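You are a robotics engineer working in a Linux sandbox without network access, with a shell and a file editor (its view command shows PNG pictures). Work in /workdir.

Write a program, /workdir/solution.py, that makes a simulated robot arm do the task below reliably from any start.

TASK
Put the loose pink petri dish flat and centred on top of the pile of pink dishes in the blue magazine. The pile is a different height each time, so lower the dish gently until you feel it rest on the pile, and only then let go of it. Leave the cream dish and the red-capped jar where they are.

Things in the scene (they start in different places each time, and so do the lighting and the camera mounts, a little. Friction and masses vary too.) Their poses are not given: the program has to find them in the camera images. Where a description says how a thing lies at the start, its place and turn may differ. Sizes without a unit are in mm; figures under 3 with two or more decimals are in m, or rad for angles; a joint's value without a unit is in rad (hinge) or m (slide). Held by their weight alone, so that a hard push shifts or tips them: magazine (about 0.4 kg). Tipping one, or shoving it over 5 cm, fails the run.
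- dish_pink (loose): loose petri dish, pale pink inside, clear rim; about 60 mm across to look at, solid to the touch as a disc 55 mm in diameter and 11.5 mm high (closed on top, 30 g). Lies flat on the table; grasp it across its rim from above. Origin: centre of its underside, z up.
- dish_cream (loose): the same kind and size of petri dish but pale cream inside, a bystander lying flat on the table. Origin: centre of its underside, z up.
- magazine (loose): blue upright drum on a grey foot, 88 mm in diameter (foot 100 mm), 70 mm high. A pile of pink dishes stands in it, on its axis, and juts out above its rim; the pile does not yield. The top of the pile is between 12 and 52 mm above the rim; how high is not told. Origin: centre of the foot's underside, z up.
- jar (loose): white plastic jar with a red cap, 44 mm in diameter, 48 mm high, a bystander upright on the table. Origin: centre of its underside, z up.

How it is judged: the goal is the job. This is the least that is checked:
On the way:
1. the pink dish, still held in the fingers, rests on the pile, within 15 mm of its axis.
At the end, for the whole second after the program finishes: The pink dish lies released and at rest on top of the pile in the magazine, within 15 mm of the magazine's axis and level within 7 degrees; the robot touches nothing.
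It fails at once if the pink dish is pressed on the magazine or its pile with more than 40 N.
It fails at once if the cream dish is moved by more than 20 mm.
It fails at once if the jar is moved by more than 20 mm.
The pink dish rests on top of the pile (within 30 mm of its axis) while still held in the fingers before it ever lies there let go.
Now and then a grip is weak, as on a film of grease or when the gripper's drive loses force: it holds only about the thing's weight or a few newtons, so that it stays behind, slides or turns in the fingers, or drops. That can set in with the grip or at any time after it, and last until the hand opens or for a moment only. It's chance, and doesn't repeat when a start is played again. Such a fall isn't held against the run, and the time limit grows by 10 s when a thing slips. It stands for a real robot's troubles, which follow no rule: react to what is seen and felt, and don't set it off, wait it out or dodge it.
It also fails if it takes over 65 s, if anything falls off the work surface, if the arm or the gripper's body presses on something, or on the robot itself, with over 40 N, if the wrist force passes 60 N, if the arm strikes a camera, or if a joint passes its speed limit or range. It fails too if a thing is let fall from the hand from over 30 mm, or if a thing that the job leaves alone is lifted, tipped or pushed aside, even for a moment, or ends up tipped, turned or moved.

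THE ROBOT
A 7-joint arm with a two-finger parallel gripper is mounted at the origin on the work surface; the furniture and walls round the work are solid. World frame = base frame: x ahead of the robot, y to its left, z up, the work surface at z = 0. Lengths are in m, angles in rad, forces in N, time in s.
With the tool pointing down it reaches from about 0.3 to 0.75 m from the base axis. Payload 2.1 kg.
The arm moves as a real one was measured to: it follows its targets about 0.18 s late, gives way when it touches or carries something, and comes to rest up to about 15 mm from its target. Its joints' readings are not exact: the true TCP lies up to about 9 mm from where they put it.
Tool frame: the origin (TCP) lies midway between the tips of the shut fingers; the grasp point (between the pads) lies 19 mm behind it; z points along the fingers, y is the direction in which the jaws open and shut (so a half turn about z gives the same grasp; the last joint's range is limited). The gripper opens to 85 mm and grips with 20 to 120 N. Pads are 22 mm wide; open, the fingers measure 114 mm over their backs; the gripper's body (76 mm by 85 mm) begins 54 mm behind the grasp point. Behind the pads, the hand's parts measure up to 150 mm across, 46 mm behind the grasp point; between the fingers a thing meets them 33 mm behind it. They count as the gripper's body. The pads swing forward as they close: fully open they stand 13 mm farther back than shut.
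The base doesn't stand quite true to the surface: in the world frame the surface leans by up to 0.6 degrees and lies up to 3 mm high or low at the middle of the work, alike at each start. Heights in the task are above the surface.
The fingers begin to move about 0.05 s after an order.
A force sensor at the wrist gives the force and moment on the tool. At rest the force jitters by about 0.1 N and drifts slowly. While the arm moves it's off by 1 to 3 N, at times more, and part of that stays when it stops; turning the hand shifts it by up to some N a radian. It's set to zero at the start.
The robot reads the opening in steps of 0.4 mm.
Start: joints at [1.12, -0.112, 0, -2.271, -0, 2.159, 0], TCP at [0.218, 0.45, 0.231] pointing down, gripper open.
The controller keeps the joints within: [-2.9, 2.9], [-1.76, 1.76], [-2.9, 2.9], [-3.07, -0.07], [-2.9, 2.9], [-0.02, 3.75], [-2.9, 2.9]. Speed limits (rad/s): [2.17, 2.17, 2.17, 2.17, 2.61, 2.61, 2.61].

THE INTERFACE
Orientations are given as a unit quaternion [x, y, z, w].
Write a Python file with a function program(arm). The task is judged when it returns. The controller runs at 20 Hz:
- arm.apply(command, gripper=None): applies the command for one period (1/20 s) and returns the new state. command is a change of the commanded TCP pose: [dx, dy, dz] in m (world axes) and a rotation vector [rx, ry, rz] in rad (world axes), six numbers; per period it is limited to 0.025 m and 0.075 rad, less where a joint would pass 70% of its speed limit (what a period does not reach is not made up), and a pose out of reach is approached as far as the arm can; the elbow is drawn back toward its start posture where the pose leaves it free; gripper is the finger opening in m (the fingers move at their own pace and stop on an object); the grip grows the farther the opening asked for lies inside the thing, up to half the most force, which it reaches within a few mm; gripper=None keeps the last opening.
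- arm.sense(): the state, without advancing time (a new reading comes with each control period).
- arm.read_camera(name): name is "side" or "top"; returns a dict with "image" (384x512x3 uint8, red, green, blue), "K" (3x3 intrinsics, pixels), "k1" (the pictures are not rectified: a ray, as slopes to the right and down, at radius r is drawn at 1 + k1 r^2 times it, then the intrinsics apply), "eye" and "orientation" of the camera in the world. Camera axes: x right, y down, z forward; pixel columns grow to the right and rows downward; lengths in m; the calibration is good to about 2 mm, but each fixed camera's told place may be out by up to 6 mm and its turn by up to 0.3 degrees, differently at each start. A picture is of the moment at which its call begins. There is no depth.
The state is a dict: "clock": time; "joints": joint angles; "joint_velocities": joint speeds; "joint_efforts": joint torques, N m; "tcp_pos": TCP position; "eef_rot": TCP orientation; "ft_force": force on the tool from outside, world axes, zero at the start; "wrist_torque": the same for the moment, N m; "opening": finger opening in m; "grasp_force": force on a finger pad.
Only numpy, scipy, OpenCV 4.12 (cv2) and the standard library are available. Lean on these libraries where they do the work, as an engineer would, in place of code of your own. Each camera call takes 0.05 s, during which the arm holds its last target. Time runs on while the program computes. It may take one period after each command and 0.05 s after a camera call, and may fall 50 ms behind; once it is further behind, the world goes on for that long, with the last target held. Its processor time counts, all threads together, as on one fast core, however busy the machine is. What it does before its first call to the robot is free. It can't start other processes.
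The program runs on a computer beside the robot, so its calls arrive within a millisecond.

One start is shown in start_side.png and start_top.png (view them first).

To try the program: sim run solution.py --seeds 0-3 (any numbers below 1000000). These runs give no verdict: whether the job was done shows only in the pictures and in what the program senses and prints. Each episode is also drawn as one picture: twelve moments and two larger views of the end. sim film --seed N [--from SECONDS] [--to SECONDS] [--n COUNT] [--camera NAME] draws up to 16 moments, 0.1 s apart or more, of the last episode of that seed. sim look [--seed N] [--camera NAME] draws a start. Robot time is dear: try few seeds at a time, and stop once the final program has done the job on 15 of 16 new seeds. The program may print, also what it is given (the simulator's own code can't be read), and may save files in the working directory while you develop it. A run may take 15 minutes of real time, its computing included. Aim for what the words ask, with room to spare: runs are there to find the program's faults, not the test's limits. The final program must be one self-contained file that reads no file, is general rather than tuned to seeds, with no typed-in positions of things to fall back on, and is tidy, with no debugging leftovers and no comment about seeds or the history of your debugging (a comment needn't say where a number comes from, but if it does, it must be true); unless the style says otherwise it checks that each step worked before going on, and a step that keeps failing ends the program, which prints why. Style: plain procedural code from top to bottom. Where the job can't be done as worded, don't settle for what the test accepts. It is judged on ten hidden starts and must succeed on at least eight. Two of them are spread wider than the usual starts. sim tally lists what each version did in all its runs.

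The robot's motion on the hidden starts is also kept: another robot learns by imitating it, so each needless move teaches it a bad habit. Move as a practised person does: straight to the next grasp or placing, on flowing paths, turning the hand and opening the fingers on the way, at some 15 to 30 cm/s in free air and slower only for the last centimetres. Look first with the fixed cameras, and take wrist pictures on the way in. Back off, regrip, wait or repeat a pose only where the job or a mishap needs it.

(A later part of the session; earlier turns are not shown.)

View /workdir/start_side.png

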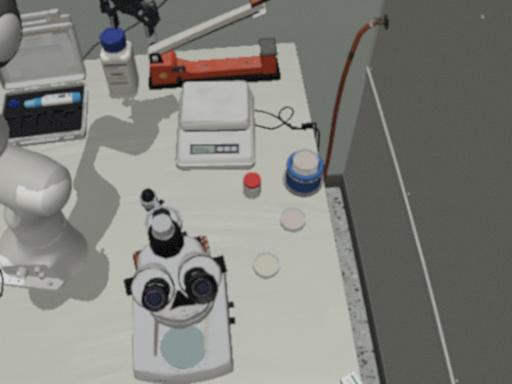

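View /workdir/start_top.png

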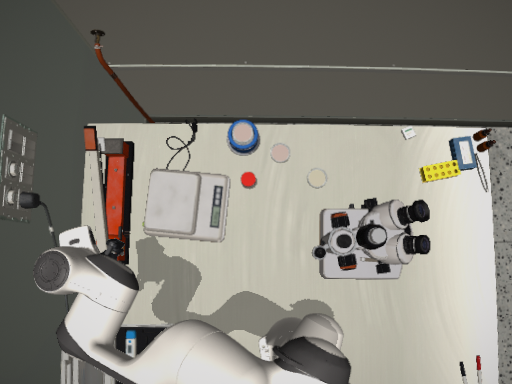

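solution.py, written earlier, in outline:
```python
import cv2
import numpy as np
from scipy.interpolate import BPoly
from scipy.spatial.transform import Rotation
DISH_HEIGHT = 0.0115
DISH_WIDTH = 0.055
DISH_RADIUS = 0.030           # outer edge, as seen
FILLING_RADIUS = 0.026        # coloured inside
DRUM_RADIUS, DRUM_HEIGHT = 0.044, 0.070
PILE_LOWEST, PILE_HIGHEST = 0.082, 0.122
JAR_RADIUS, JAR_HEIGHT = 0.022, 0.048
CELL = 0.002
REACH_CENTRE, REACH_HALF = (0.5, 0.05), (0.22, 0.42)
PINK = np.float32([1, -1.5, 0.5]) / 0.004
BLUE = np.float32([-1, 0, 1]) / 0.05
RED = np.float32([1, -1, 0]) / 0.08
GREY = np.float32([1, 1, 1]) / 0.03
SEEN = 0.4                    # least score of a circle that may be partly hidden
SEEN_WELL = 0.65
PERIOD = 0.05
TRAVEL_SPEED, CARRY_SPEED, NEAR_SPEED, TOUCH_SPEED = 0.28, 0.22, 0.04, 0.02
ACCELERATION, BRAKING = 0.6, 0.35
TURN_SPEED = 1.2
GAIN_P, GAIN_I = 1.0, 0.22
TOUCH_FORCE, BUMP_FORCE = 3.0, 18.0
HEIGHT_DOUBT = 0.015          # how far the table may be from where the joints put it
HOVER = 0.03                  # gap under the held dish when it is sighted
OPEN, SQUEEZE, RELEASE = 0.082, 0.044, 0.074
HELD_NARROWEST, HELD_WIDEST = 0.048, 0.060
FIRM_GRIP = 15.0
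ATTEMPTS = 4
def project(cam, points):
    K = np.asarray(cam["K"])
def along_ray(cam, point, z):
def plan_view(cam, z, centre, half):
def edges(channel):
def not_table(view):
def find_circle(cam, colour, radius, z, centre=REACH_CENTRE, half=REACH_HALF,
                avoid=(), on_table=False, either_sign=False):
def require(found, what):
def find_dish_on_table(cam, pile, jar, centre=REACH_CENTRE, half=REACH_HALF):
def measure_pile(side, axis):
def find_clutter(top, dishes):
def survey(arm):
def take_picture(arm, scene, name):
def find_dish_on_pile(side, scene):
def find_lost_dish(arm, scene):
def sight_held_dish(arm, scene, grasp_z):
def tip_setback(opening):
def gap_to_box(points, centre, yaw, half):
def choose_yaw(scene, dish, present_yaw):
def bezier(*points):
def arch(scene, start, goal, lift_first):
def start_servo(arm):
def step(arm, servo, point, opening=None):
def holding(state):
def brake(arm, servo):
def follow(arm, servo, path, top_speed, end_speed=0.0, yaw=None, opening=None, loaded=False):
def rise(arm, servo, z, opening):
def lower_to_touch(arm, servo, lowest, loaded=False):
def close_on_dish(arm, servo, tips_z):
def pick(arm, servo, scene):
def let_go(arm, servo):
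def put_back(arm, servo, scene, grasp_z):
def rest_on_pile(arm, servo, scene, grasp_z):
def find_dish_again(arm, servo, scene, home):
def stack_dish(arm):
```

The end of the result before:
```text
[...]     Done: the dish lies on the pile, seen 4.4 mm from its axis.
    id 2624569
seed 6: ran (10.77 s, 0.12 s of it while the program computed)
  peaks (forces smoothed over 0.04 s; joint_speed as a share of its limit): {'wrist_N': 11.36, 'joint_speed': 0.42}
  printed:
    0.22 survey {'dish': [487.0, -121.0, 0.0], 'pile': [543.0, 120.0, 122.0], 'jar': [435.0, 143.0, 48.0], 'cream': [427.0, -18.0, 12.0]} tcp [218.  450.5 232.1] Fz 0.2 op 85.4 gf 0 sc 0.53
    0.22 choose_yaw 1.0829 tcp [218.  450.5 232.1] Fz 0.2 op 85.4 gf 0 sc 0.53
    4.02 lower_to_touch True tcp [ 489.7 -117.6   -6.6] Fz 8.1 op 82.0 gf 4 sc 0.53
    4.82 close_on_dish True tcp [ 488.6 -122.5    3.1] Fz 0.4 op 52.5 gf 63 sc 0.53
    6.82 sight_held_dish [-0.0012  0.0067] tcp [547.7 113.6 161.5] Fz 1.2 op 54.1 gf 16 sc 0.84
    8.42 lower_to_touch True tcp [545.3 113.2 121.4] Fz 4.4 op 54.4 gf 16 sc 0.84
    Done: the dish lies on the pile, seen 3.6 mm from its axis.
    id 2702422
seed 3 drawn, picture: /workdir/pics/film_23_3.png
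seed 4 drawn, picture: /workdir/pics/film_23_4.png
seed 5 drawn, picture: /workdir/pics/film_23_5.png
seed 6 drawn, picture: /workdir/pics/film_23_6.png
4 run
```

```bash
cd /workdir; cat > lg.py <<'E'
import pickle,sys,numpy as np
from scipy.spatial.transform import Rotation as R
np.set_printoptions(precision=1,suppress=True,linewidth=200)
L=pickle.load(open('data/r_%s.pkl'%sys.argv[1],'rb'));a,b,n=float(sys.argv[2]),float(sys.argv[3]),int(sys.argv[4])
for l in [l for l in L['log'] if a<=l['clock']<=b][::n]:
    print('%.2f'%l['clock'],l['tag'][:6],l['tcp_pos']*1e3,'cmd',l['cmd'][:3]*1e3,'F',l['ft_force'],'%.1f %.0f'%(l['opening']*1e3,l['grasp_force']),np.degrees(R.from_quat(l['eef_rot']).apply([0,0,1])[:2]))
E
python3 lg.py 2878599 2.8 10 1; python3 lg.py 2702422 4.8 9 3
cat > pv.py <<'E'
import pickle,sys,numpy as np,cv2,solution as S
rows=[]
for i in sys.argv[1:]:
    L=pickle.load(open('data/r_%s.pkl'%i,'rb'));sc=L['ev'][0][2]
    for n,s,c in [p for p in L['pics'] if p[0]=='side'][-2:]:
        u,v=S.project(c,sc['pile'])
        rows.append(cv2.resize(cv2.getRectSubPix(c['image'],(71,81),(int(u),int(v))),None,fx=5,fy=5,interpolation=cv2.INTER_CUBIC))
while len(rows)%4:rows.append(rows[0]*0)
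cv2.imwrite('pics/a.png',np.vstack([np.hstack(rows[i:i+4]) for i in range(0,len(rows),4)])[...,::-1])
E
python3 pv.py 2873529 2878599 2624569 2702422
```

View /workdir/pics/a.png

View /workdir/pics/film_23_6.png

```text
2.83 follow [544.9  46.   40.1] cmd [ 0.2 -1.5 -3.5] F [ 0.8 -0.6 -0.5] 82.0 0 [-0.3 -1.1]
2.88 follow [544.4  47.7  30.9] cmd [ 0.6 -2.3 -2.4] F [ 0.2 -0.1 -1.9] 82.0 0 [-0.4 -1.2]
2.92 follow [544.1  48.9  23.5] cmd [ 0.9 -2.6 -1.9] F [0.8 1.3 0. ] 82.0 0 [-0.5 -1.3]
2.98 follow [544.1  49.2  18. ] cmd [ 0.7 -2.2 -1.9] F [ 0.4  1.6 -1.5] 82.0 0 [-0.5 -1.3]
3.02 follow [544.5  48.4  14.1] cmd [ 0.3 -1.2 -2.2] F [ 0.3  0.1 -1.3] 82.0 0 [-0.5 -1.3]
3.08 follow [545.3  46.8  11.7] cmd [-0.2  0.  -2.5] F [ 0.7  0.  -0.8] 82.0 0 [-0.5 -1.3]
3.12 follow [546.2  44.8  10.1] cmd [-0.8  1.2 -2.4] F [0.8 0.3 0.1] 82.0 0 [-0.5 -1.2]
3.17 lower_ [547.1  42.8   9.1] cmd [-1.2  2.  -3.4] F [ 1.1 -0.8  0.5] 82.0 0 [-0.4 -1.2]
3.23 lower_ [547.6  41.5   8.1] cmd [-1.3  2.4 -3.3] F [ 1.6 -0.8  0.1] 82.0 0 [-0.4 -1.1]
3.27 lower_ [547.7  41.2   6.8] cmd [-1.1  2.1 -2.8] F [ 1.4 -1.3  0.3] 82.0 0 [-0.4 -0.9]
3.33 lower_ [547.6  42.    5.2] cmd [-0.7  1.1 -1.4] F [ 1.4 -1.6  0.8] 82.0 0 [-0.3 -0.8]
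3.38 lower_ [547.4  43.8   3.1] cmd [-0.5 -0.1 -0.8] F [ 1.6 -0.3  0.6] 82.0 0 [-0.3 -0.8]
3.42 lower_ [547.   45.9   0.9] cmd [-0.2 -1.5 -0.2] F [ 2.2 -1.1 -0.4] 82.0 0 [-0.3 -0.7]
3.48 lower_ [546.5  48.   -1.4] cmd [-0.  -2.3  0.2] F [ 0.9 -0.4 -0.6] 82.0 0 [-0.3 -0.6]
3.52 lower_ [546.   49.3  -3.4] cmd [ 0.2 -2.7  0.5] F [ 0.3  0.1 -0.2] 82.0 0 [-0.4 -0.6]
3.58 lower_ [545.8  49.7  -4.8] cmd [ 0.2 -2.3  0.4] F [0.9 0.2 0.1] 82.0 0 [-0.4 -0.5]
3.62 lower_ [545.8  49.1  -5.7] cmd [ 0.  -1.5 -0. ] F [ 0.5  0.5 -0.4] 82.0 0 [-0.4 -0.5]
3.67 lower_ [545.9  47.7  -6.1] cmd [-0.1 -0.3 -0.6] F [ 0.1 -0.2 -0.7] 82.0 0 [-0.4 -0.4]
3.73 lower_ [546.2  45.7  -6.1] cmd [-0.3  0.9 -1.3] F [ 1.3 -0.8  0.9] 82.0 0 [-0.4 -0.3]
3.77 lower_ [546.4  43.8  -6.2] cmd [-0.5  1.8 -1.8] F [ 0.6 -0.7  0.5] 82.0 0 [-0.3 -0.3]
3.83 lower_ [546.5  42.5  -6.4] cmd [-0.5  2.1 -1.9] F [ 0.8 -1.2  0.1] 82.0 0 [-0.3 -0.2]
3.88 lower_ [546.6  42.1  -6.7] cmd [-0.5  1.9 -2. ] F [ 0.5 -0.8 -0.1] 82.0 0 [-0.3 -0.1]
3.92 lower_ [546.8  42.3  -6.9] cmd [-0.4  1.  -2.1] F [-3.9 -2.   6.5] 82.0 3 [-0.3 -0. ]
3.98 close_ [546.7  42.3  -7. ] cmd [-0.6  0.4  9. ] F [-4.8 -3.2  9.8] 82.0 5 [-0.3 -0. ]
4.03 close_ [546.9  42.3  -6.9] cmd [-0.3  0.6  1.3] F [-4.3 -3.5  5.8] 82.0 3 [-0.3 -0. ]
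4.08 close_ [546.8  42.5  -6.9] cmd [-0.5  0.7  0.9] F [-0.5 -3.4  2.8] 82.0 2 [-0.3 -0. ]
4.12 close_ [546.9  42.7  -6.9] cmd [-0.4  0.3  1. ] F [ 0.1 -3.2  2.2] 82.0 1 [-0.3 -0.1]
4.17 close_ [547.   43.2  -6.9] cmd [-0.5  0.3  2.1] F [ 0.5 -3.3  1.7] 82.0 1 [-0.2 -0.1]
4.22 close_ [548.7  43.1  -5.8] cmd [-0.5 -0.1  2.7] F [ 1.9 -1.6  0.4] 79.0 0 [ 0.1 -0.2]
4.28 close_ [548.8  43.9  -4.8] cmd [-2.4  0.5  1.2] F [ 0.1 -1.5 -0.8] 76.4 0 [ 0.1 -0.1]
4.33 close_ [549.3  45.4  -3.7] cmd [-1.  -0.5  1.2] F [ 0.9 -1.2 -0.5] 73.3 0 [ 0.2 -0.1]
4.38 close_ [548.7  46.4  -2.8] cmd [-1.4 -1.6  1.1] F [-0.3 -1.4 -0.2] 70.3 0 [ 0.1 -0.1]
4.42 close_ [548.7  47.2  -1.8] cmd [-0.2 -1.3  1. ] F [ 1.  -0.9  0.2] 67.3 0 [ 0.2 -0.1]
4.47 close_ [548.9  48.1  -1. ] cmd [-0.9 -1.3  0.2] F [ 0.5 -0.2 -0.4] 64.3 0 [0.2 0. ]
4.53 close_ [548.9  48.7  -0.5] cmd [-1.  -1.6  0.5] F [ 0.9 -0.2  0.1] 61.2 0 [0.2 0. ]
4.58 close_ [547.6  48.9   0.4] cmd [-0.9 -1.4  0.6] F [-0.1  0.5 -0.3] 58.2 0 [0.1 0.1]
4.62 close_ [547.2  48.4   1.5] cmd [ 0.7 -1.   0.1] F [ 1.1 -0.2  0.1] 55.2 0 [0.1 0.1]
4.67 close_ [547.2  47.6   2.7] cmd [ 0.  -0.3 -0.6] F [ 1.6 -0.1  0.3] 52.5 63 [0.2 0.2]
4.72 close_ [547.2  46.5   3.5] cmd [-0.5  0.1 -1.3] F [ 1.2 -0.6  0. ] 52.5 63 [0.2 0.2]
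4.78 follow [546.8  45.    3.4] cmd [-0.5  0.9  0.6] F [ 1.2 -1.   0.2] 52.5 63 [0.2 0.2]
4.83 follow [546.1  43.7   2.8] cmd [-0.   1.4  2.9] F [ 1.1 -1.   0.5] 52.5 63 [0.1 0.2]
4.88 follow [545.2  42.8   2.2] cmd [0.5 1.6 5. ] F [-0.1 -0.1  5. ] 52.5 63 [0.  0.1]
4.92 follow [545.3  42.8   2.5] cmd [0.8 1.4 6.6] F [ 0.4 -1.  -0.7] 52.5 63 [0.  0.1]
4.97 follow [545.8  43.4   3.4] cmd [-0.   0.7  8.3] F [ 0.5 -1.  -1.3] 52.5 63 [0.1 0.1]
5.03 follow [546.4  44.5   5.5] cmd [-0.5  0.2 11. ] F [ 0.6 -0.4 -1.6] 52.5 63 [0.2 0.1]
5.08 follow [547.   45.9   9. ] cmd [-0.7 -0.2 13.2] F [ 0.4  0.7 -2. ] 52.5 63 [0.3 0.1]
5.12 follow [547.4  47.2  14.7] cmd [-0.4 -0.2 14. ] F [ 1.   0.1 -3. ] 52.5 63 [0.3 0.1]
5.17 follow [547.9  48.3  22.8] cmd [-0.2  0.4 13.6] F [ 0.7  0.  -2.2] 52.5 63 [0.3 0.1]
5.22 follow [548.5  49.2  33.4] cmd [ 0.1  1.4 12.5] F [ 1.7 -0.7 -3.2] 52.5 63 [0.3 0.1]
5.28 follow [548.9  50.4  46. ] cmd [ 0.5  2.7 11.1] F [ 1.  -0.5 -1.3] 52.5 63 [0.3 0.2]
5.33 follow [549.1  51.5  60. ] cmd [1.1 4.  8.9] F [ 0.8 -0.9 -0.5] 52.5 63 [0.3 0.3]
5.38 follow [549.   52.6  74.5] cmd [2.1 5.9 6.4] F [-0.8 -0.6  0.4] 52.5 63 [0.4 0.4]
5.42 follow [548.4  54.4  88.4] cmd [3.2 7.7 4.1] F [ 0.2 -1.8 -0.4] 52.5 63 [0.5 0.6]
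5.47 follow [547.8  57.2 100.9] cmd [4.6 9.2 2.9] F [ 0.6 -2.4 -0.5] 52.5 63 [0.6 0.7]
5.53 follow [547.4  61.4 111.3] cmd [ 5.9 10.2  2.4] F [ 0.2 -1.7 -0.8] 52.5 63 [0.7 0.9]
5.58 follow [547.9  67.3 119.5] cmd [ 6.7 10.5  2.7] F [ 0.7 -1.5  1.1] 52.5 63 [0.8 1. ]
5.62 follow [549.4  74.7 125.5] cmd [ 6.8 10.4  3.5] F [-0.1 -1.8  0.7] 52.5 63 [0.8 1.1]
5.67 follow [552.   83.7 130.1] cmd [ 6.4 10.   4.4] F [ 1.  -2.1  0.8] 52.5 63 [0.8 1.2]
5.72 follow [555.1  93.7 134. ] cmd [5.7 8.8 4.6] F [ 0.7 -2.1  0.9] 52.5 63 [0.9 1.2]
5.78 follow [559.  104.3 137.8] cmd [5.2 7.5 3.9] F [-0.3 -1.9  1.1] 52.5 63 [0.9 1.3]
5.83 follow [563.4 114.9 141.5] cmd [4.3 6.4 2.6] F [ 0.  -1.3 -0.3] 52.5 63 [0.9 1.3]
5.88 follow [568.3 124.9 145.2] cmd [3.3 5.9 1.2] F [-0.  -1.1 -0.8] 52.5 63 [0.8 1.4]
5.92 follow [573.1 133.8 148.5] cmd [ 2.4  5.6 -0.4] F [ 0.4 -1.2 -0.6] 52.5 63 [0.8 1.4]
5.97 follow [577.6 141.6 151.1] cmd [ 1.7  5.5 -1.7] F [ 1.9 -1.1 -0.3] 52.5 63 [0.8 1.4]
6.03 follow [581.7 148.2 152.7] cmd [ 1.   5.2 -2.8] F [ 1.1 -0.7  0.5] 52.5 63 [0.8 1.4]
6.08 follow [585.1 154.  153.2] cmd [ 0.6  4.7 -3.5] F [ 1.1 -0.   0.6] 52.5 63 [0.8 1.4]
6.12 follow [587.8 159.  152.3] cmd [ 0.1  3.4 -3.8] F [ 0.8 -0.9 -0.3] 52.5 63 [0.7 1.4]
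6.17 follow [589.8 163.5 150.2] cmd [-0.2  1.9 -2.7] F [ 1.5 -0.1 -0.4] 52.5 63 [0.7 1.4]
6.22 follow [590.9 167.5 147. ] cmd [-0.   1.2 -0.2] F [1.9 0.2 0.1] 52.5 63 [0.5 1.3]
6.33 follow [591.1 173.1 139.7] cmd [ 0.9 -3.2  4.1] F [ 0.2  0.  -1.3] 52.5 63 [0.1 1.1]
6.38 follow [591.2 174.7 137. ] cmd [2.5 0.  0.5] F [ 0.5  0.2 -1.7] 52.5 63 [-0.1  1.1]
6.42 follow [591.9 175.1 135.5] cmd [ 2.  -0.8 -0.4] F [ 0.3 -0.3 -2. ] 52.5 63 [-0.1  1. ]
6.47 follow [593.3 175.2 135.5] cmd [ 0.8 -0.6 -0.8] F [ 0.3 -1.2 -1.4] 52.5 63 [-0.1  1. ]
6.53 follow [595.2 175.4 136.2] cmd [ 0.1 -0.6 -2.4] F [ 1.2 -0.6 -0.7] 52.5 63 [0.1 1. ]
6.58 follow [596.9 175.4 137.1] cmd [-0.1 -0.7 -4.1] F [ 1.  -0.1 -0.5] 52.5 63 [0.2 1.1]
6.62 follow [598.1 175.1 137.5] cmd [ 0.1 -0.7 -4.7] F [ 1.1 -0.4  0.3] 52.5 63 [0.3 1.1]
6.67 follow [598.6 174.4 137. ] cmd [ 0.4 -0.2 -4.7] F [ 1.  -0.8  0.5] 52.5 63 [0.3 1.1]
6.72 follow [598.3 173.6 135.3] cmd [ 1.2  0.2 -4.1] F [0.3 0.1 0.2] 52.5 63 [0.1 1. ]
6.78 follow [597.8 172.6 132.6] cmd [ 1.9  0.6 -3.1] F [ 0.3 -0.6 -0.8] 52.5 63 [-0.1  1. ]
6.83 follow [597.6 171.8 129.1] cmd [ 2.1  1.  -1.9] F [ 0.4 -0.5 -0. ] 52.5 63 [-0.2  0.9]
6.88 follow [597.8 171.4 125.3] cmd [ 1.9  1.  -0.7] F [ 0.6 -0.5 -0.8] 52.5 63 [-0.4  0.8]
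6.92 follow [598.6 171.2 121.5] cmd [1.2 0.7 1.3] F [ 1.2 -0.1 -0. ] 52.5 63 [-0.5  0.8]
6.97 lower_ [599.7 171.5 118.3] cmd [0.4 0.5 1.2] F [ 1.5 -0.9 -0.7] 52.5 63 [-0.5  0.7]
7.03 lower_ [601.1 171.8 115.9] cmd [-0.3  0.   0.8] F [ 0.8 -0.6 -0.8] 52.5 63 [-0.6  0.7]
7.08 lower_ [602.6 172.2 114.6] cmd [-1.  -0.1  0.1] F [ 0.5 -0.8 -0.9] 52.5 63 [-0.6  0.7]
7.12 lower_ [604.1 172.6 114.3] cmd [-1.5 -0.2 -0. ] F [ 1.3 -1.1 -1.3] 52.5 63 [-0.5  0.7]
7.17 lower_ [605.1 172.9 114.4] cmd [-1.9 -0.4 -0.8] F [ 1.  -0.5 -0.5] 52.5 63 [-0.4  0.7]
7.22 lower_ [605.6 173.  114.8] cmd [-1.6 -0.3 -1.8] F [ 0.8 -0.9  0.1] 52.5 63 [-0.4  0.7]
7.28 lower_ [605.6 173.  114.9] cmd [-1.1 -0.2 -2.3] F [ 0.8 -0.6 -0.2] 52.5 63 [-0.4  0.7]
7.33 lower_ [605.7 173.  114.9] cmd [-0.8 -0.  -2.2] F [ 1.  -0.5 -0.2] 52.5 63 [-0.4  0.7]
7.38 lower_ [605.6 173.  114.8] cmd [-0.8 -0.  -2.4] F [ 0.7 -0.7 -0.4] 52.5 63 [-0.4  0.7]
7.42 lower_ [605.5 173.  114.4] cmd [-0.6 -0.  -2.5] F [ 0.7 -0.6 -0.1] 52.5 63 [-0.4  0.7]
7.47 lower_ [605.3 173.1 113.5] cmd [-0.6 -0.  -2.3] F [ 0.7 -0.4  0.3] 52.5 63 [-0.4  0.6]
7.53 lower_ [605.3 173.2 112.2] cmd [-0.5 -0.2 -1.9] F [ 1.  -0.8  0.3] 52.5 63 [-0.5  0.6]
7.58 lower_ [605.1 173.4 110.3] cmd [-0.6 -0.2 -1.3] F [ 0.6 -0.6  0.5] 52.5 63 [-0.5  0.6]
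7.62 lower_ [605.2 173.5 108.4] cmd [-0.5 -0.2 -0.6] F [-3.2 -1.5 16.5] 52.5 65 [-0.4  0.6]
7.67 let_go [605.9 173.7 108.6] cmd [-0.7 -0.2  6.9] F [-0.6 -0.8  5.8] 52.5 63 [-0.3  0.6]
7.72 let_go [605.9 173.7 108.4] cmd [-1.5 -0.4 -0.2] F [-0.3 -0.8  2.8] 53.3 43 [-0.2  0.6]
7.78 let_go [605.7 173.7 108.2] cmd [-0.8 -0.2  0.2] F [ 0.8 -1.1  0.1] 57.1 0 [-0.3  0.6]
7.83 let_go [605.1 173.5 107.7] cmd [-0.5 -0.2  0.2] F [ 1.1 -0.9 -0.1] 61.2 0 [-0.3  0.6]
7.88 let_go [604.4 173.4 107. ] cmd [-0.   0.   0.7] F [ 1.3 -0.5  0.1] 65.4 0 [-0.4  0.6]
7.92 let_go [603.8 173.2 106.4] cmd [0.2 0.  0.9] F [ 0.7 -0.3 -0.2] 69.6 0 [-0.5  0.6]
7.97 follow [603.4 173.1 106.1] cmd [0.4 0.1 2.5] F [ 0.5 -0.4 -0.6] 73.7 0 [-0.5  0.5]
8.03 follow [603.3 173.1 106. ] cmd [0.2 0.  3.9] F [ 0.7 -0.4 -0. ] 74.1 0 [-0.5  0.5]
8.07 follow [603.4 173.2 106.3] cmd [-0.1 -0.   5.1] F [ 0.8 -0.8 -0.6] 74.1 0 [-0.5  0.5]
8.12 follow [603.6 173.3 107. ] cmd [-0.3 -0.2  6.2] F [ 0.8 -0.9 -0.8] 74.1 0 [-0.5  0.5]
8.18 follow [604.2 173.6 108.7] cmd [-0.5 -0.2  8.2] F [ 0.4 -1.5 -1. ] 74.1 0 [-0.3  0.6]
8.22 follow [605.  173.8 111.7] cmd [-1.  -0.4  7.8] F [ 1.4 -0.7 -0.8] 74.1 0 [-0.1  0.6]
8.28 follow [605.2 173.9 116. ] cmd [-1.3 -0.4  7.4] F [ 1.1 -0.  -1.1] 74.1 0 [0.  0.7]
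8.32 follow [604.9 173.9 121.7] cmd [-0.9 -0.4  6.9] F [ 1.2  0.1 -1.1] 74.1 0 [0.1 0.7]
8.38 follow [604.4 173.8 128.7] cmd [-0.3 -0.2  6.3] F [-0.5 -0.1 -1. ] 74.1 0 [0.2 0.8]
8.43 follow [603.5 173.7 136.5] cmd [ 0.1 -0.1  4.2] F [-0.9 -0.6 -0.7] 74.1 0 [0.2 0.8]
8.47 follow [602.5 173.4 144.5] cmd [ 0.6 -0.   1.2] F [ 0.1 -0.   0.2] 74.1 0 [0.3 0.8]
8.53 follow [601.6 173.2 152.2] cmd [ 0.9  0.1 -1.5] F [-1.1 -1.3 -0.1] 74.1 0 [0.4 0.9]
8.57 follow [600.8 172.9 158.7] cmd [ 1.1  0.1 -3.6] F [-0.8 -1.   0.2] 74.1 0 [0.4 0.9]
8.62 follow [600.4 172.7 163.2] cmd [ 1.1  0.3 -4.1] F [ 0.1 -1.2  1.1] 74.1 0 [0.5 1. ]
4.82 close_ [ 488.6 -122.5    3.1] cmd [-0.7  0.  -1.1] F [0.4 0.  0.4] 52.5 63 [ 0.3 -0.1]
4.97 follow [ 487.1 -121.1    2. ] cmd [ 0.5 -0.4  5.1] F [0.1 0.3 0.3] 52.5 63 [0.1 0. ]
5.12 follow [ 487.7 -122.5    5.1] cmd [-0.2  1.3 11.2] F [ 0.8 -0.6 -1.8] 54.1 16 [ 0.1 -0.2]
5.27 follow [ 489.7 -121.2   22.8] cmd [-0.3  3.  13.4] F [-0.4 -0.7 -3.6] 54.1 16 [ 0.  -0.3]
5.42 follow [ 492.4 -115.8   60.1] cmd [-0.   5.8  8.3] F [ 0.8 -1.6 -1.7] 54.1 16 [ 0.1 -0.1]
5.57 follow [ 493.7 -103.9  100.7] cmd [1.9 9.2 1.8] F [ 1.5 -2.1  2.2] 54.1 16 [0.4 0.3]
5.72 follow [494.8 -80.6 123.2] cmd [3.7 9.2 3.4] F [-0.5 -0.5  2. ] 54.1 16 [0.8 0.7]
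5.87 follow [497.5 -49.4 128.8] cmd [4.3 7.9 8.2] F [-0.5  0.8 -0.8] 54.1 16 [0.6 0.8]
6.02 follow [503.3 -20.5 138.3] cmd [4.4 9.7 5.9] F [-1.4 -0.8 -1.6] 54.1 16 [0.3 0.9]
6.17 follow [515.7   5.8 159.4] cmd [ 1.2 12.3 -2.6] F [-0.  -0.6  0.1] 54.1 16 [0.5 1. ]
6.32 follow [523.4  37.3 171.6] cmd [ 2.  10.3 -3.7] F [0.6 0.2 0.9] 54.1 16 [0.9 1.2]
6.47 follow [522.5  71.9 167.7] cmd [6.1 6.  0.9] F [-0.7  0.5 -0.9] 54.1 16 [0.5 1.2]
6.62 follow [530.   96.7 162.1] cmd [3.  4.3 1.1] F [-0.8 -0.5 -1.8] 54.1 16 [0.3 1.1]
6.77 follow [545.  110.6 162. ] cmd [-4.1  1.8 -2.8] F [ 1.5  0.7 -0.5] 54.1 16 [0.6 1.1]
6.97 follow [547.  118.6 157.2] cmd [ 0.2 -0.  -2.5] F [0.1 0.2 0.2] 54.1 16 [0.3 1.1]
7.12 follow [545.  118.8 153.7] cmd [ 0.3 -1.4 -3.2] F [-0.1  0.5  0.2] 54.1 16 [-0.1  1. ]
7.27 follow [543.3 117.9 147.2] cmd [ 0.8 -1.5 -2.2] F [-0.3  0.6 -0.2] 54.1 16 [-0.5  0.9]
7.42 follow [544.2 115.  138.8] cmd [-0.2 -0.  -0.5] F [0.1 0.8 0.2] 54.1 16 [-0.5  0.8]
7.57 lower_ [545.3 112.4 132.9] cmd [-0.6  0.8 -0.7] F [-0.1 -0.9 -0.9] 54.1 16 [-0.6  0.7]
7.72 lower_ [545.2 112.3 131.5] cmd [-0.2  0.2 -1.1] F [0.2 0.2 0.2] 54.1 16 [-0.6  0.7]
7.87 lower_ [544.8 112.2 130.4] cmd [-0.   0.2 -2. ] F [0.  0.  0.5] 54.1 16 [-0.6  0.7]
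8.02 lower_ [544.1 112.  126.6] cmd [ 0.2  0.3 -1.1] F [ 0.2 -0.  -0.5] 54.1 16 [-0.5  0.7]
8.17 lower_ [544.  112.2 121.7] cmd [ 0.1  0.2 -0.1] F [-0.2  0.2  1.5] 54.1 16 [-0.5  0.7]
8.32 lower_ [544.9 112.9 121.5] cmd [-0.6 -0.2 -2.3] F [ 0.1 -0.   2.1] 54.4 14 [-0.4  0.8]
8.47 let_go [545.7 113.3 121.4] cmd [-0.6 -0.2 10.1] F [-0.4  0.1  5.7] 54.4 16 [-0.2  0.8]
8.62 let_go [545.1 113.6 121.3] cmd [-0.1 -0.2  0.1] F [0.1 0.  0.4] 61.2 0 [-0.2  0.8]
8.77 follow [542.7 113.1 119.4] cmd [1.1 0.2 2.6] F [-0.3  0.   0. ] 73.7 0 [-0.4  0.8]
8.92 follow [542.8 113.1 119.5] cmd [0.2 0.  6.4] F [-0.1 -0.  -0.2] 74.1 0 [-0.4  0.8]
```

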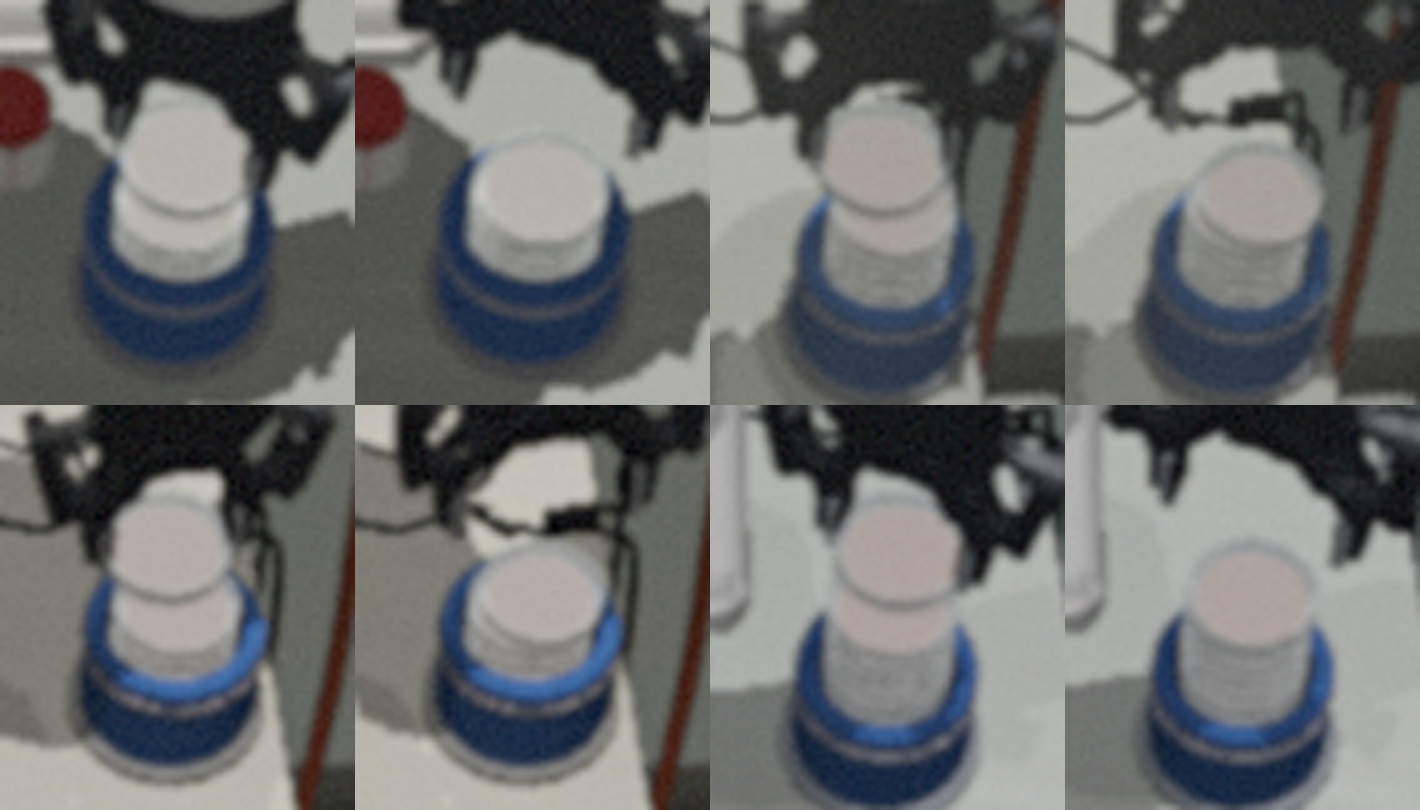

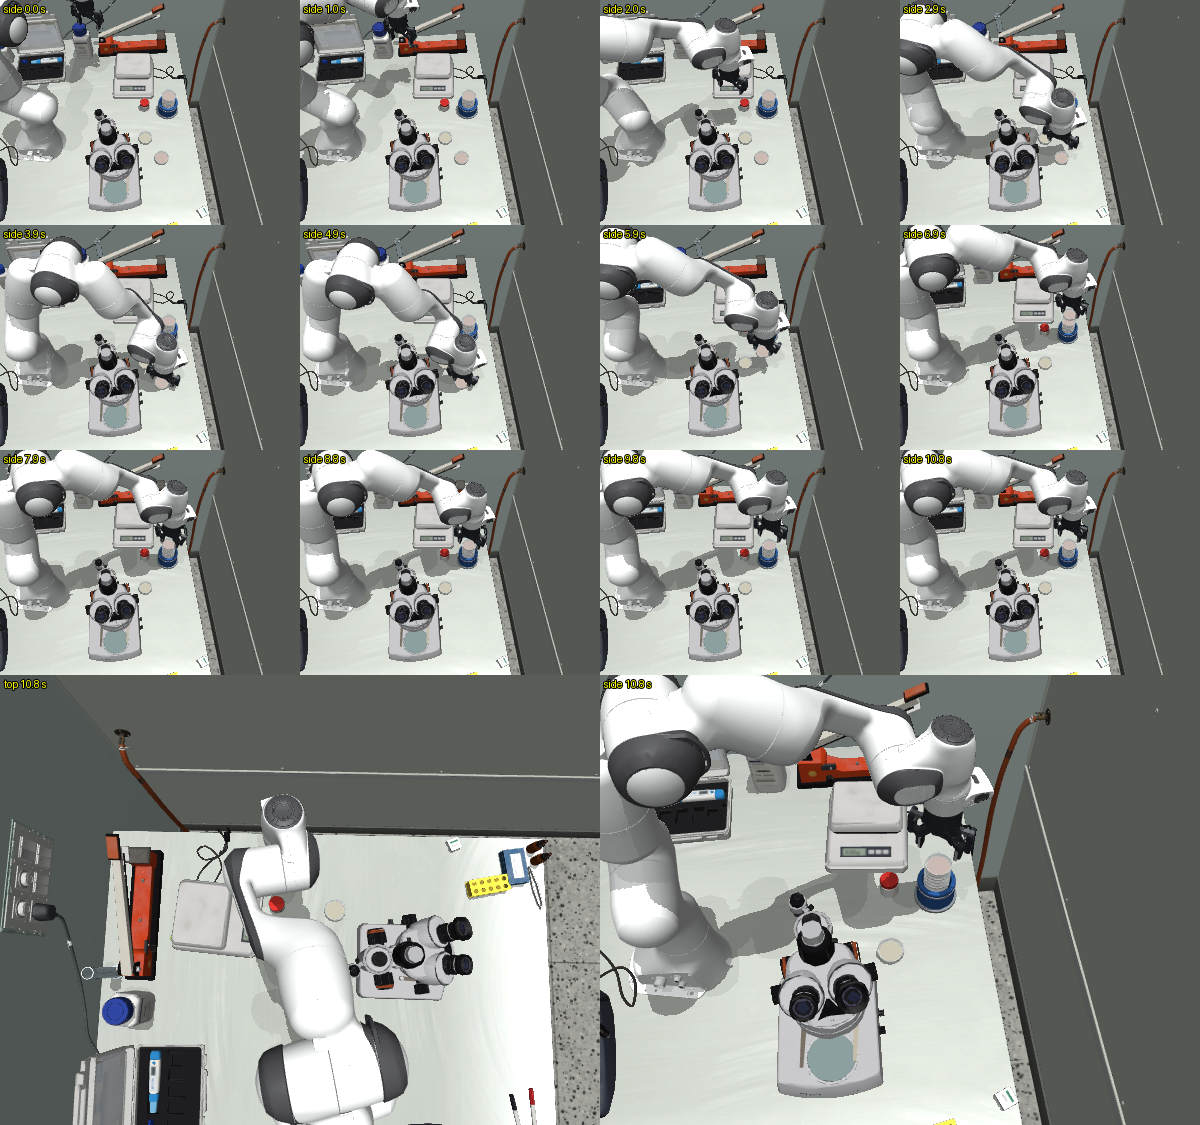

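```bash
cd /workdir; cat > idn.py <<'E'
import pickle,glob,numpy as np
from scipy.spatial.transform import Rotation as R
np.set_printoptions(precision=4,suppress=True,linewidth=200)
DH=[(0,.333,0),(0,0,-1),(0,.316,1),(.0825,0,1),(-.0825,.384,-1),(0,0,1),(.088,0,1)]
def fk(q):
    r=np.eye(3);p=np.zeros(3);A=[];P=[]
    for (a,d,t),x in zip(DH,q):
        p=p+r[:,0]*a;r=r@R.from_euler('XZ',[t*np.pi/2,x]).as_matrix();p=p+r[:,2]*d;A.append(r[:,2]);P.append(p)
    return np.array(A),np.array(P),r
def jac(q,tcp):
    A,P,r=fk(q);return np.r_[np.cross(A,tcp-P).T,A.T]
runs=[]
for f in glob.glob('data/e_*.pkl'):
    log=pickle.load(open(f,'rb'))[0]
    runs.append((log,np.array([l['cmd'] for l in log]),R.from_euler('xz',[[np.pi,l['yaw']] for l in log])))
for f in glob.glob('data/r_*.pkl'):
    L=pickle.load(open(f,'rb'));log=L['log'];s=L['pics'][0][1];r=R.from_quat(s['eef_rot']);rs=[]
    for l in log:r=R.from_rotvec(l['cmd'][3:])*r;rs.append(r)
    runs.append((log,s['tcp_pos']+np.cumsum([l['cmd'][:3] for l in log],0),R.concatenate(rs)))
if __name__=='__main__':
  for l in runs[0][0][::80]:
    A,P,r=fk(l['joints']);print((l['tcp_pos']-P[-1])@r)
  JS=[[jac(l['joints'],l['tcp_pos']) for l in log] for log,_,_ in runs]
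  for dl in(0,1):
   for w in(.0003,.001,.002,.004):
    X=[];Y=[]
    for (log,c,rc),Js in zip(runs,JS):
        q=np.array([l['joints'] for l in log]);t=np.array([l['clock'] for l in log]);z=np.zeros(7)
        v=np.gradient(q,t,axis=0);a=np.gradient(v,t,axis=0)
        for i in range(1,len(log)-2):
            dq=q[i]-q[i-1];z+=(np.sign(dq)-z)*(1-np.exp(-abs(dq)/w))
            if i<3 or t[i+2]-t[i-3]>.26 or max(np.linalg.norm(l['ft_force']) for l in log[i-2:i+2])>4:continue
            J=Js[i];l=log[i];W=np.r_[1,1,1,.3,.3,.1][:,None]
            e=np.r_[c[i-dl]-l['tcp_pos'],(rc[i-dl]*R.from_quat(l['eef_rot']).inv()).as_rotvec()]
            X.append(W*np.c_[J*z,J*v[i],J*a[i],J]);Y.append(W[:,0]*e)
    X=np.vstack(X);Y=np.hstack(Y);b=np.linalg.lstsq(X,Y,rcond=None)[0]
    print(dl,w,(Y-X@b).reshape(-1,6).std(0)*1e3);print(b.reshape(4,7))
E
python3 idn.py
```

```text
[-0.     -0.      0.2804]
[0.     0.     0.2804]
[0.     0.     0.2804]
[ 0.     -0.      0.2804]
[0.     0.     0.2804]
0 0.0003 [4.6463 2.8381 3.7894 2.7079 2.9232 0.9026]
[[ 0.0041  0.0034  0.0035  0.0047  0.0189  0.0075  0.0255]
 [ 0.1441  0.209   0.1532  0.2105  0.1369  0.2322  0.1688]
 [ 0.0141  0.021   0.011   0.0188 -0.0034  0.0199  0.0102]
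 [ 0.0032 -0.0048 -0.0048 -0.0051  0.0026 -0.0016 -0.0042]]
0 0.001 [4.8074 2.8817 3.8656 2.6004 2.9057 0.9589]
[[ 0.0038  0.0025  0.0029  0.0039  0.0189  0.0062  0.0247]
 [ 0.1471  0.2114  0.1546  0.214   0.1368  0.2363  0.1705]
 [ 0.0145  0.0212  0.0116  0.0191 -0.0025  0.0202  0.0106]
 [ 0.0035 -0.0045 -0.0048 -0.005   0.0036 -0.0013 -0.0044]]
0 0.002 [4.9003 2.9161 3.8868 2.6003 2.8894 1.0553]
[[ 0.0036  0.0021  0.0023  0.0035  0.0182  0.006   0.022 ]
 [ 0.1483  0.2122  0.1568  0.2156  0.1386  0.2375  0.1758]
 [ 0.0148  0.0214  0.0119  0.0194 -0.0014  0.0205  0.0112]
 [ 0.0029 -0.0044 -0.004  -0.005   0.0037 -0.0012 -0.0036]]
0 0.004 [5.0101 2.9477 3.8902 2.6438 2.8753 1.1347]
[[ 0.0033  0.0017  0.0016  0.003   0.0175  0.006   0.0197]
 [ 0.1493  0.2129  0.1596  0.2173  0.1405  0.2383  0.1806]
 [ 0.015   0.0216  0.012   0.0197  0.      0.0208  0.0119]
 [ 0.0018 -0.0043 -0.0029 -0.005   0.0037 -0.0013 -0.0027]]
1 0.0003 [4.1193 2.1692 2.7915 2.647  2.7507 0.7994]
[[ 0.0032  0.0031  0.0025  0.005   0.0189  0.0076  0.0246]
 [ 0.0998  0.1688  0.1098  0.1679  0.0966  0.1892  0.1247]
 [ 0.0103  0.014   0.0047  0.0111 -0.0047  0.0123  0.0039]
 [ 0.0027 -0.0041 -0.0041 -0.0037  0.003  -0.0024 -0.0041]]
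1 0.001 [4.2875 2.1975 2.859  2.4934 2.7444 0.866 ]
[[ 0.003   0.0024  0.002   0.0042  0.0194  0.0064  0.0242]
 [ 0.1026  0.1708  0.1106  0.1712  0.0949  0.1928  0.1257]
 [ 0.0107  0.0143  0.0052  0.0115 -0.0038  0.0126  0.0042]
 [ 0.003  -0.0039 -0.0041 -0.0036  0.0042 -0.0021 -0.0043]]
1 0.002 [4.3938 2.2292 2.8803 2.4673 2.732  0.9774]
[[ 0.0029  0.002   0.0015  0.0038  0.019   0.0063  0.0218]
 [ 0.1037  0.1714  0.1124  0.1728  0.0957  0.1938  0.1306]
 [ 0.011   0.0144  0.0054  0.0117 -0.0027  0.013   0.0048]
 [ 0.0024 -0.0037 -0.0033 -0.0036  0.0045 -0.0021 -0.0036]]
1 0.004 [4.5244 2.2626 2.8848 2.4921 2.7193 1.0718]
[[ 0.0027  0.0017  0.0009  0.0033  0.0184  0.0063  0.0196]
 [ 0.1045  0.172   0.1148  0.1745  0.097   0.1947  0.1352]
 [ 0.0112  0.0146  0.0055  0.012  -0.0012  0.0133  0.0055]
 [ 0.0013 -0.0036 -0.0021 -0.0036  0.0046 -0.0021 -0.0027]]
```

```bash
cd /workdir; cat > simc.py <<'E'
from idn import *
import solution as S
def fast(q):
    r=np.eye(3);p=np.zeros(3);A=[];P=[]
    for (a,d,t),x in zip(DH,q):
        p=p+r[:,0]*a;c,s=np.cos(x),np.sin(x);ct=1-abs(t)
        r=r@np.array([[c,-s,0],[s*ct,c*ct,-t],[s*t,c*t,ct]]);p=p+r[:,2]*d;A.append(r[:,2]);P.append(p)
    x=p+.2804*r[:,2];A=np.array(A);return x,r,np.r_[np.cross(A,x-np.array(P)).T,A.T]
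C=np.array([.003,.004,.0025,.005,.019,.009,.025]);B=np.array([.1,.165,.11,.165,.1,.185,.125]);M=np.array([.009,.012,.007,.011,.004,.011,.004])
q0=np.array([1.12,-.112,0,-2.271,0,2.159,0])
class Arm:
    def __init__(s):s.q=q0.copy();s.qc=q0.copy();s.old=q0.copy();s.v=np.zeros(7);s.x=fast(s.q)[0]
    def apply(s,p,rot):
        for _ in range(2):
            x,r,J=fast(s.qc);s.qc=s.qc+np.linalg.pinv(J)@np.r_[p-x,R.from_matrix(rot@r.T).as_rotvec()]
        for k in range(10):
            u=s.old if k<6 else s.qc
            v=s.v+.005*(u-s.q-B*s.v)/M;f=.005*C/M
            s.v=v-np.clip(v*.6,-f,f);s.q=s.q+.005*s.v
        s.old=s.qc;s.x=fast(s.q)[0]
def ref(d,p,off):
    out=[];x0=fast(q0)[0]
    sv={'wanted':[x0]*5,'yaw':1.12}
    def st(a,sv,pt,o=None):
        sv['wanted']=sv['wanted'][1:]+[pt];out.append(pt);return {'ft_force':np.zeros(3)}
    S.step=st;sc={'pile':p,'jar':np.array([.41,.13,.048]),'cream':np.array([.6,-.2,.01])}
    mk=[]
    S.follow(0,sv,S.arch(sc,x0,d+[0,0,.006],False),.28,.02)
    for i in range(15):st(0,sv,out[-1]-[0,0,.001])
    mk.append(len(out))
    for i in range(16):st(0,sv,out[-1]+[0,0,.001*(i<10)])
    mk.append(len(out))
    S.follow(0,sv,S.arch(sc,out[-1],p+[0,0,.03],True),.22,.04);h=out[-1];n=p+np.r_[off,.008]
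    S.follow(0,sv,S.bezier(h,h-[0,0,.004],n+[0,0,.014],n),.04,.02)
    for i in range(12):st(0,sv,out[-1]-[0,0,.001])
    mk.append(len(out));return np.array(out),mk
A=np.array
refs=[ref(A(d),A(p),o) for d,p,o in [([.562,-.068,0],[.517,.054,.084],[.003,.001]),([.545,.045,0],[.593,.174,.106],[.009,-.001]),([.487,-.121,0],[.543,.12,.122],[-.004,-.006]),([.42,0,0],[.52,.11,.116],[-.006,.004])]]
from scipy.stats import binom
def run(P,I,al,ff,lead,lags=(4.,2.9,4.)):
    res=[]
    H=A([binom.pmf(np.arange(9),8,l/8) for l in lags]).T
    for r,mk in refs:
        a=Arm();rot=fast(q0)[1];W=[r[0]]*9;T=[r[0]]*9;trim=np.zeros(3);X=[];z=np.zeros(7);last=r[0];U=[]
        for p in r:
            v=p-last;last=p;p=p+lead*(A(lags)-2.9)*v
            e=(H*A(W)).sum(0)-a.x
            if al:trim+=al*((H*A(T)).sum(0)-a.x-trim)
            trim+=I*e
            c=p+trim+P*e;W=[p]+W[:-1];T=[c]+T[:-1]
            J=fast(a.q)[2];dq=np.linalg.pinv(J)@np.r_[v,0,0,0];z+=(np.sign(dq)-z)*np.minimum(abs(dq)/.001,.5)
            u=c+ff*(J@(C*z))[:3];U.append(u)
            a.apply(u,rot);X.append(a.x)
        X=A(X)
        res.append([np.linalg.norm(X[m-6:m,:2]-r[m-1,:2],axis=1).max()*1e3 for m in mk]+[abs(np.diff(X[m-10:m,2])*1e3+1).max() for m in mk[::2]]+[np.min(np.linalg.norm(X[:,None]-A([np.interp(np.arange(0,len(r),.1),np.arange(len(r)),c) for c in r.T]).T,axis=2),1).max()*1e3,np.diff(U,2,axis=0).std()*1e3])
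    print((P,I,al,ff,lead),np.mean(res,0).round(2))
for k in [(1,.22,0,0,0),(0,.12,0,0,1),(.3,.15,0,0,1),(.5,.15,0,0,1),(.5,.2,0,0,1),(0,0,.3,0,1),(0,0,.5,0,1),(0,0,.5,0,0),(0,0,.8,0,1),(.3,0,.5,0,1),(0,0,.3,.8,1),(0,0,.5,.8,1),(.3,.12,0,.8,1)]:run(*k)
E
python3 simc.py
```

```text
(1, 0.22, 0, 0, 0) [ 0.64  3.43  0.8   0.19  0.37 10.63  0.54]
(0, 0.12, 0, 0, 1) [ 1.17  5.13  1.08  0.41  0.15 10.86  0.63]
(0.3, 0.15, 0, 0, 1) [0.58 4.46 0.82 0.26 0.18 8.94 0.63]
(0.5, 0.15, 0, 0, 1) [0.43 4.23 0.62 0.15 0.19 8.24 0.64]
(0.5, 0.2, 0, 0, 1) [0.48 4.06 0.86 0.16 0.29 7.58 0.65]
(0, 0, 0.3, 0, 1) [0.71 4.69 0.98 0.29 0.16 9.48 0.63]
(0, 0, 0.5, 0, 1) [0.58 4.34 0.89 0.24 0.19 8.41 0.64]
(0, 0, 0.5, 0, 0) [ 0.73  4.09  0.93  0.32  0.2  12.41  0.47]
(0, 0, 0.8, 0, 1) [0.49 4.01 0.66 0.19 0.25 7.64 0.65]
(0.3, 0, 0.5, 0, 1) [0.49 3.98 0.86 0.18 0.3  7.25 0.65]
(0, 0, 0.3, 0.8, 1) [ 1.02  0.66  0.49  0.3   0.13 11.18  0.74]
(0, 0, 0.5, 0.8, 1) [1.08 0.74 0.5  0.24 0.13 9.89 0.75]
(0.3, 0.12, 0, 0.8, 1) [ 0.62  0.64  0.54  0.22  0.1  11.14  0.74]
```

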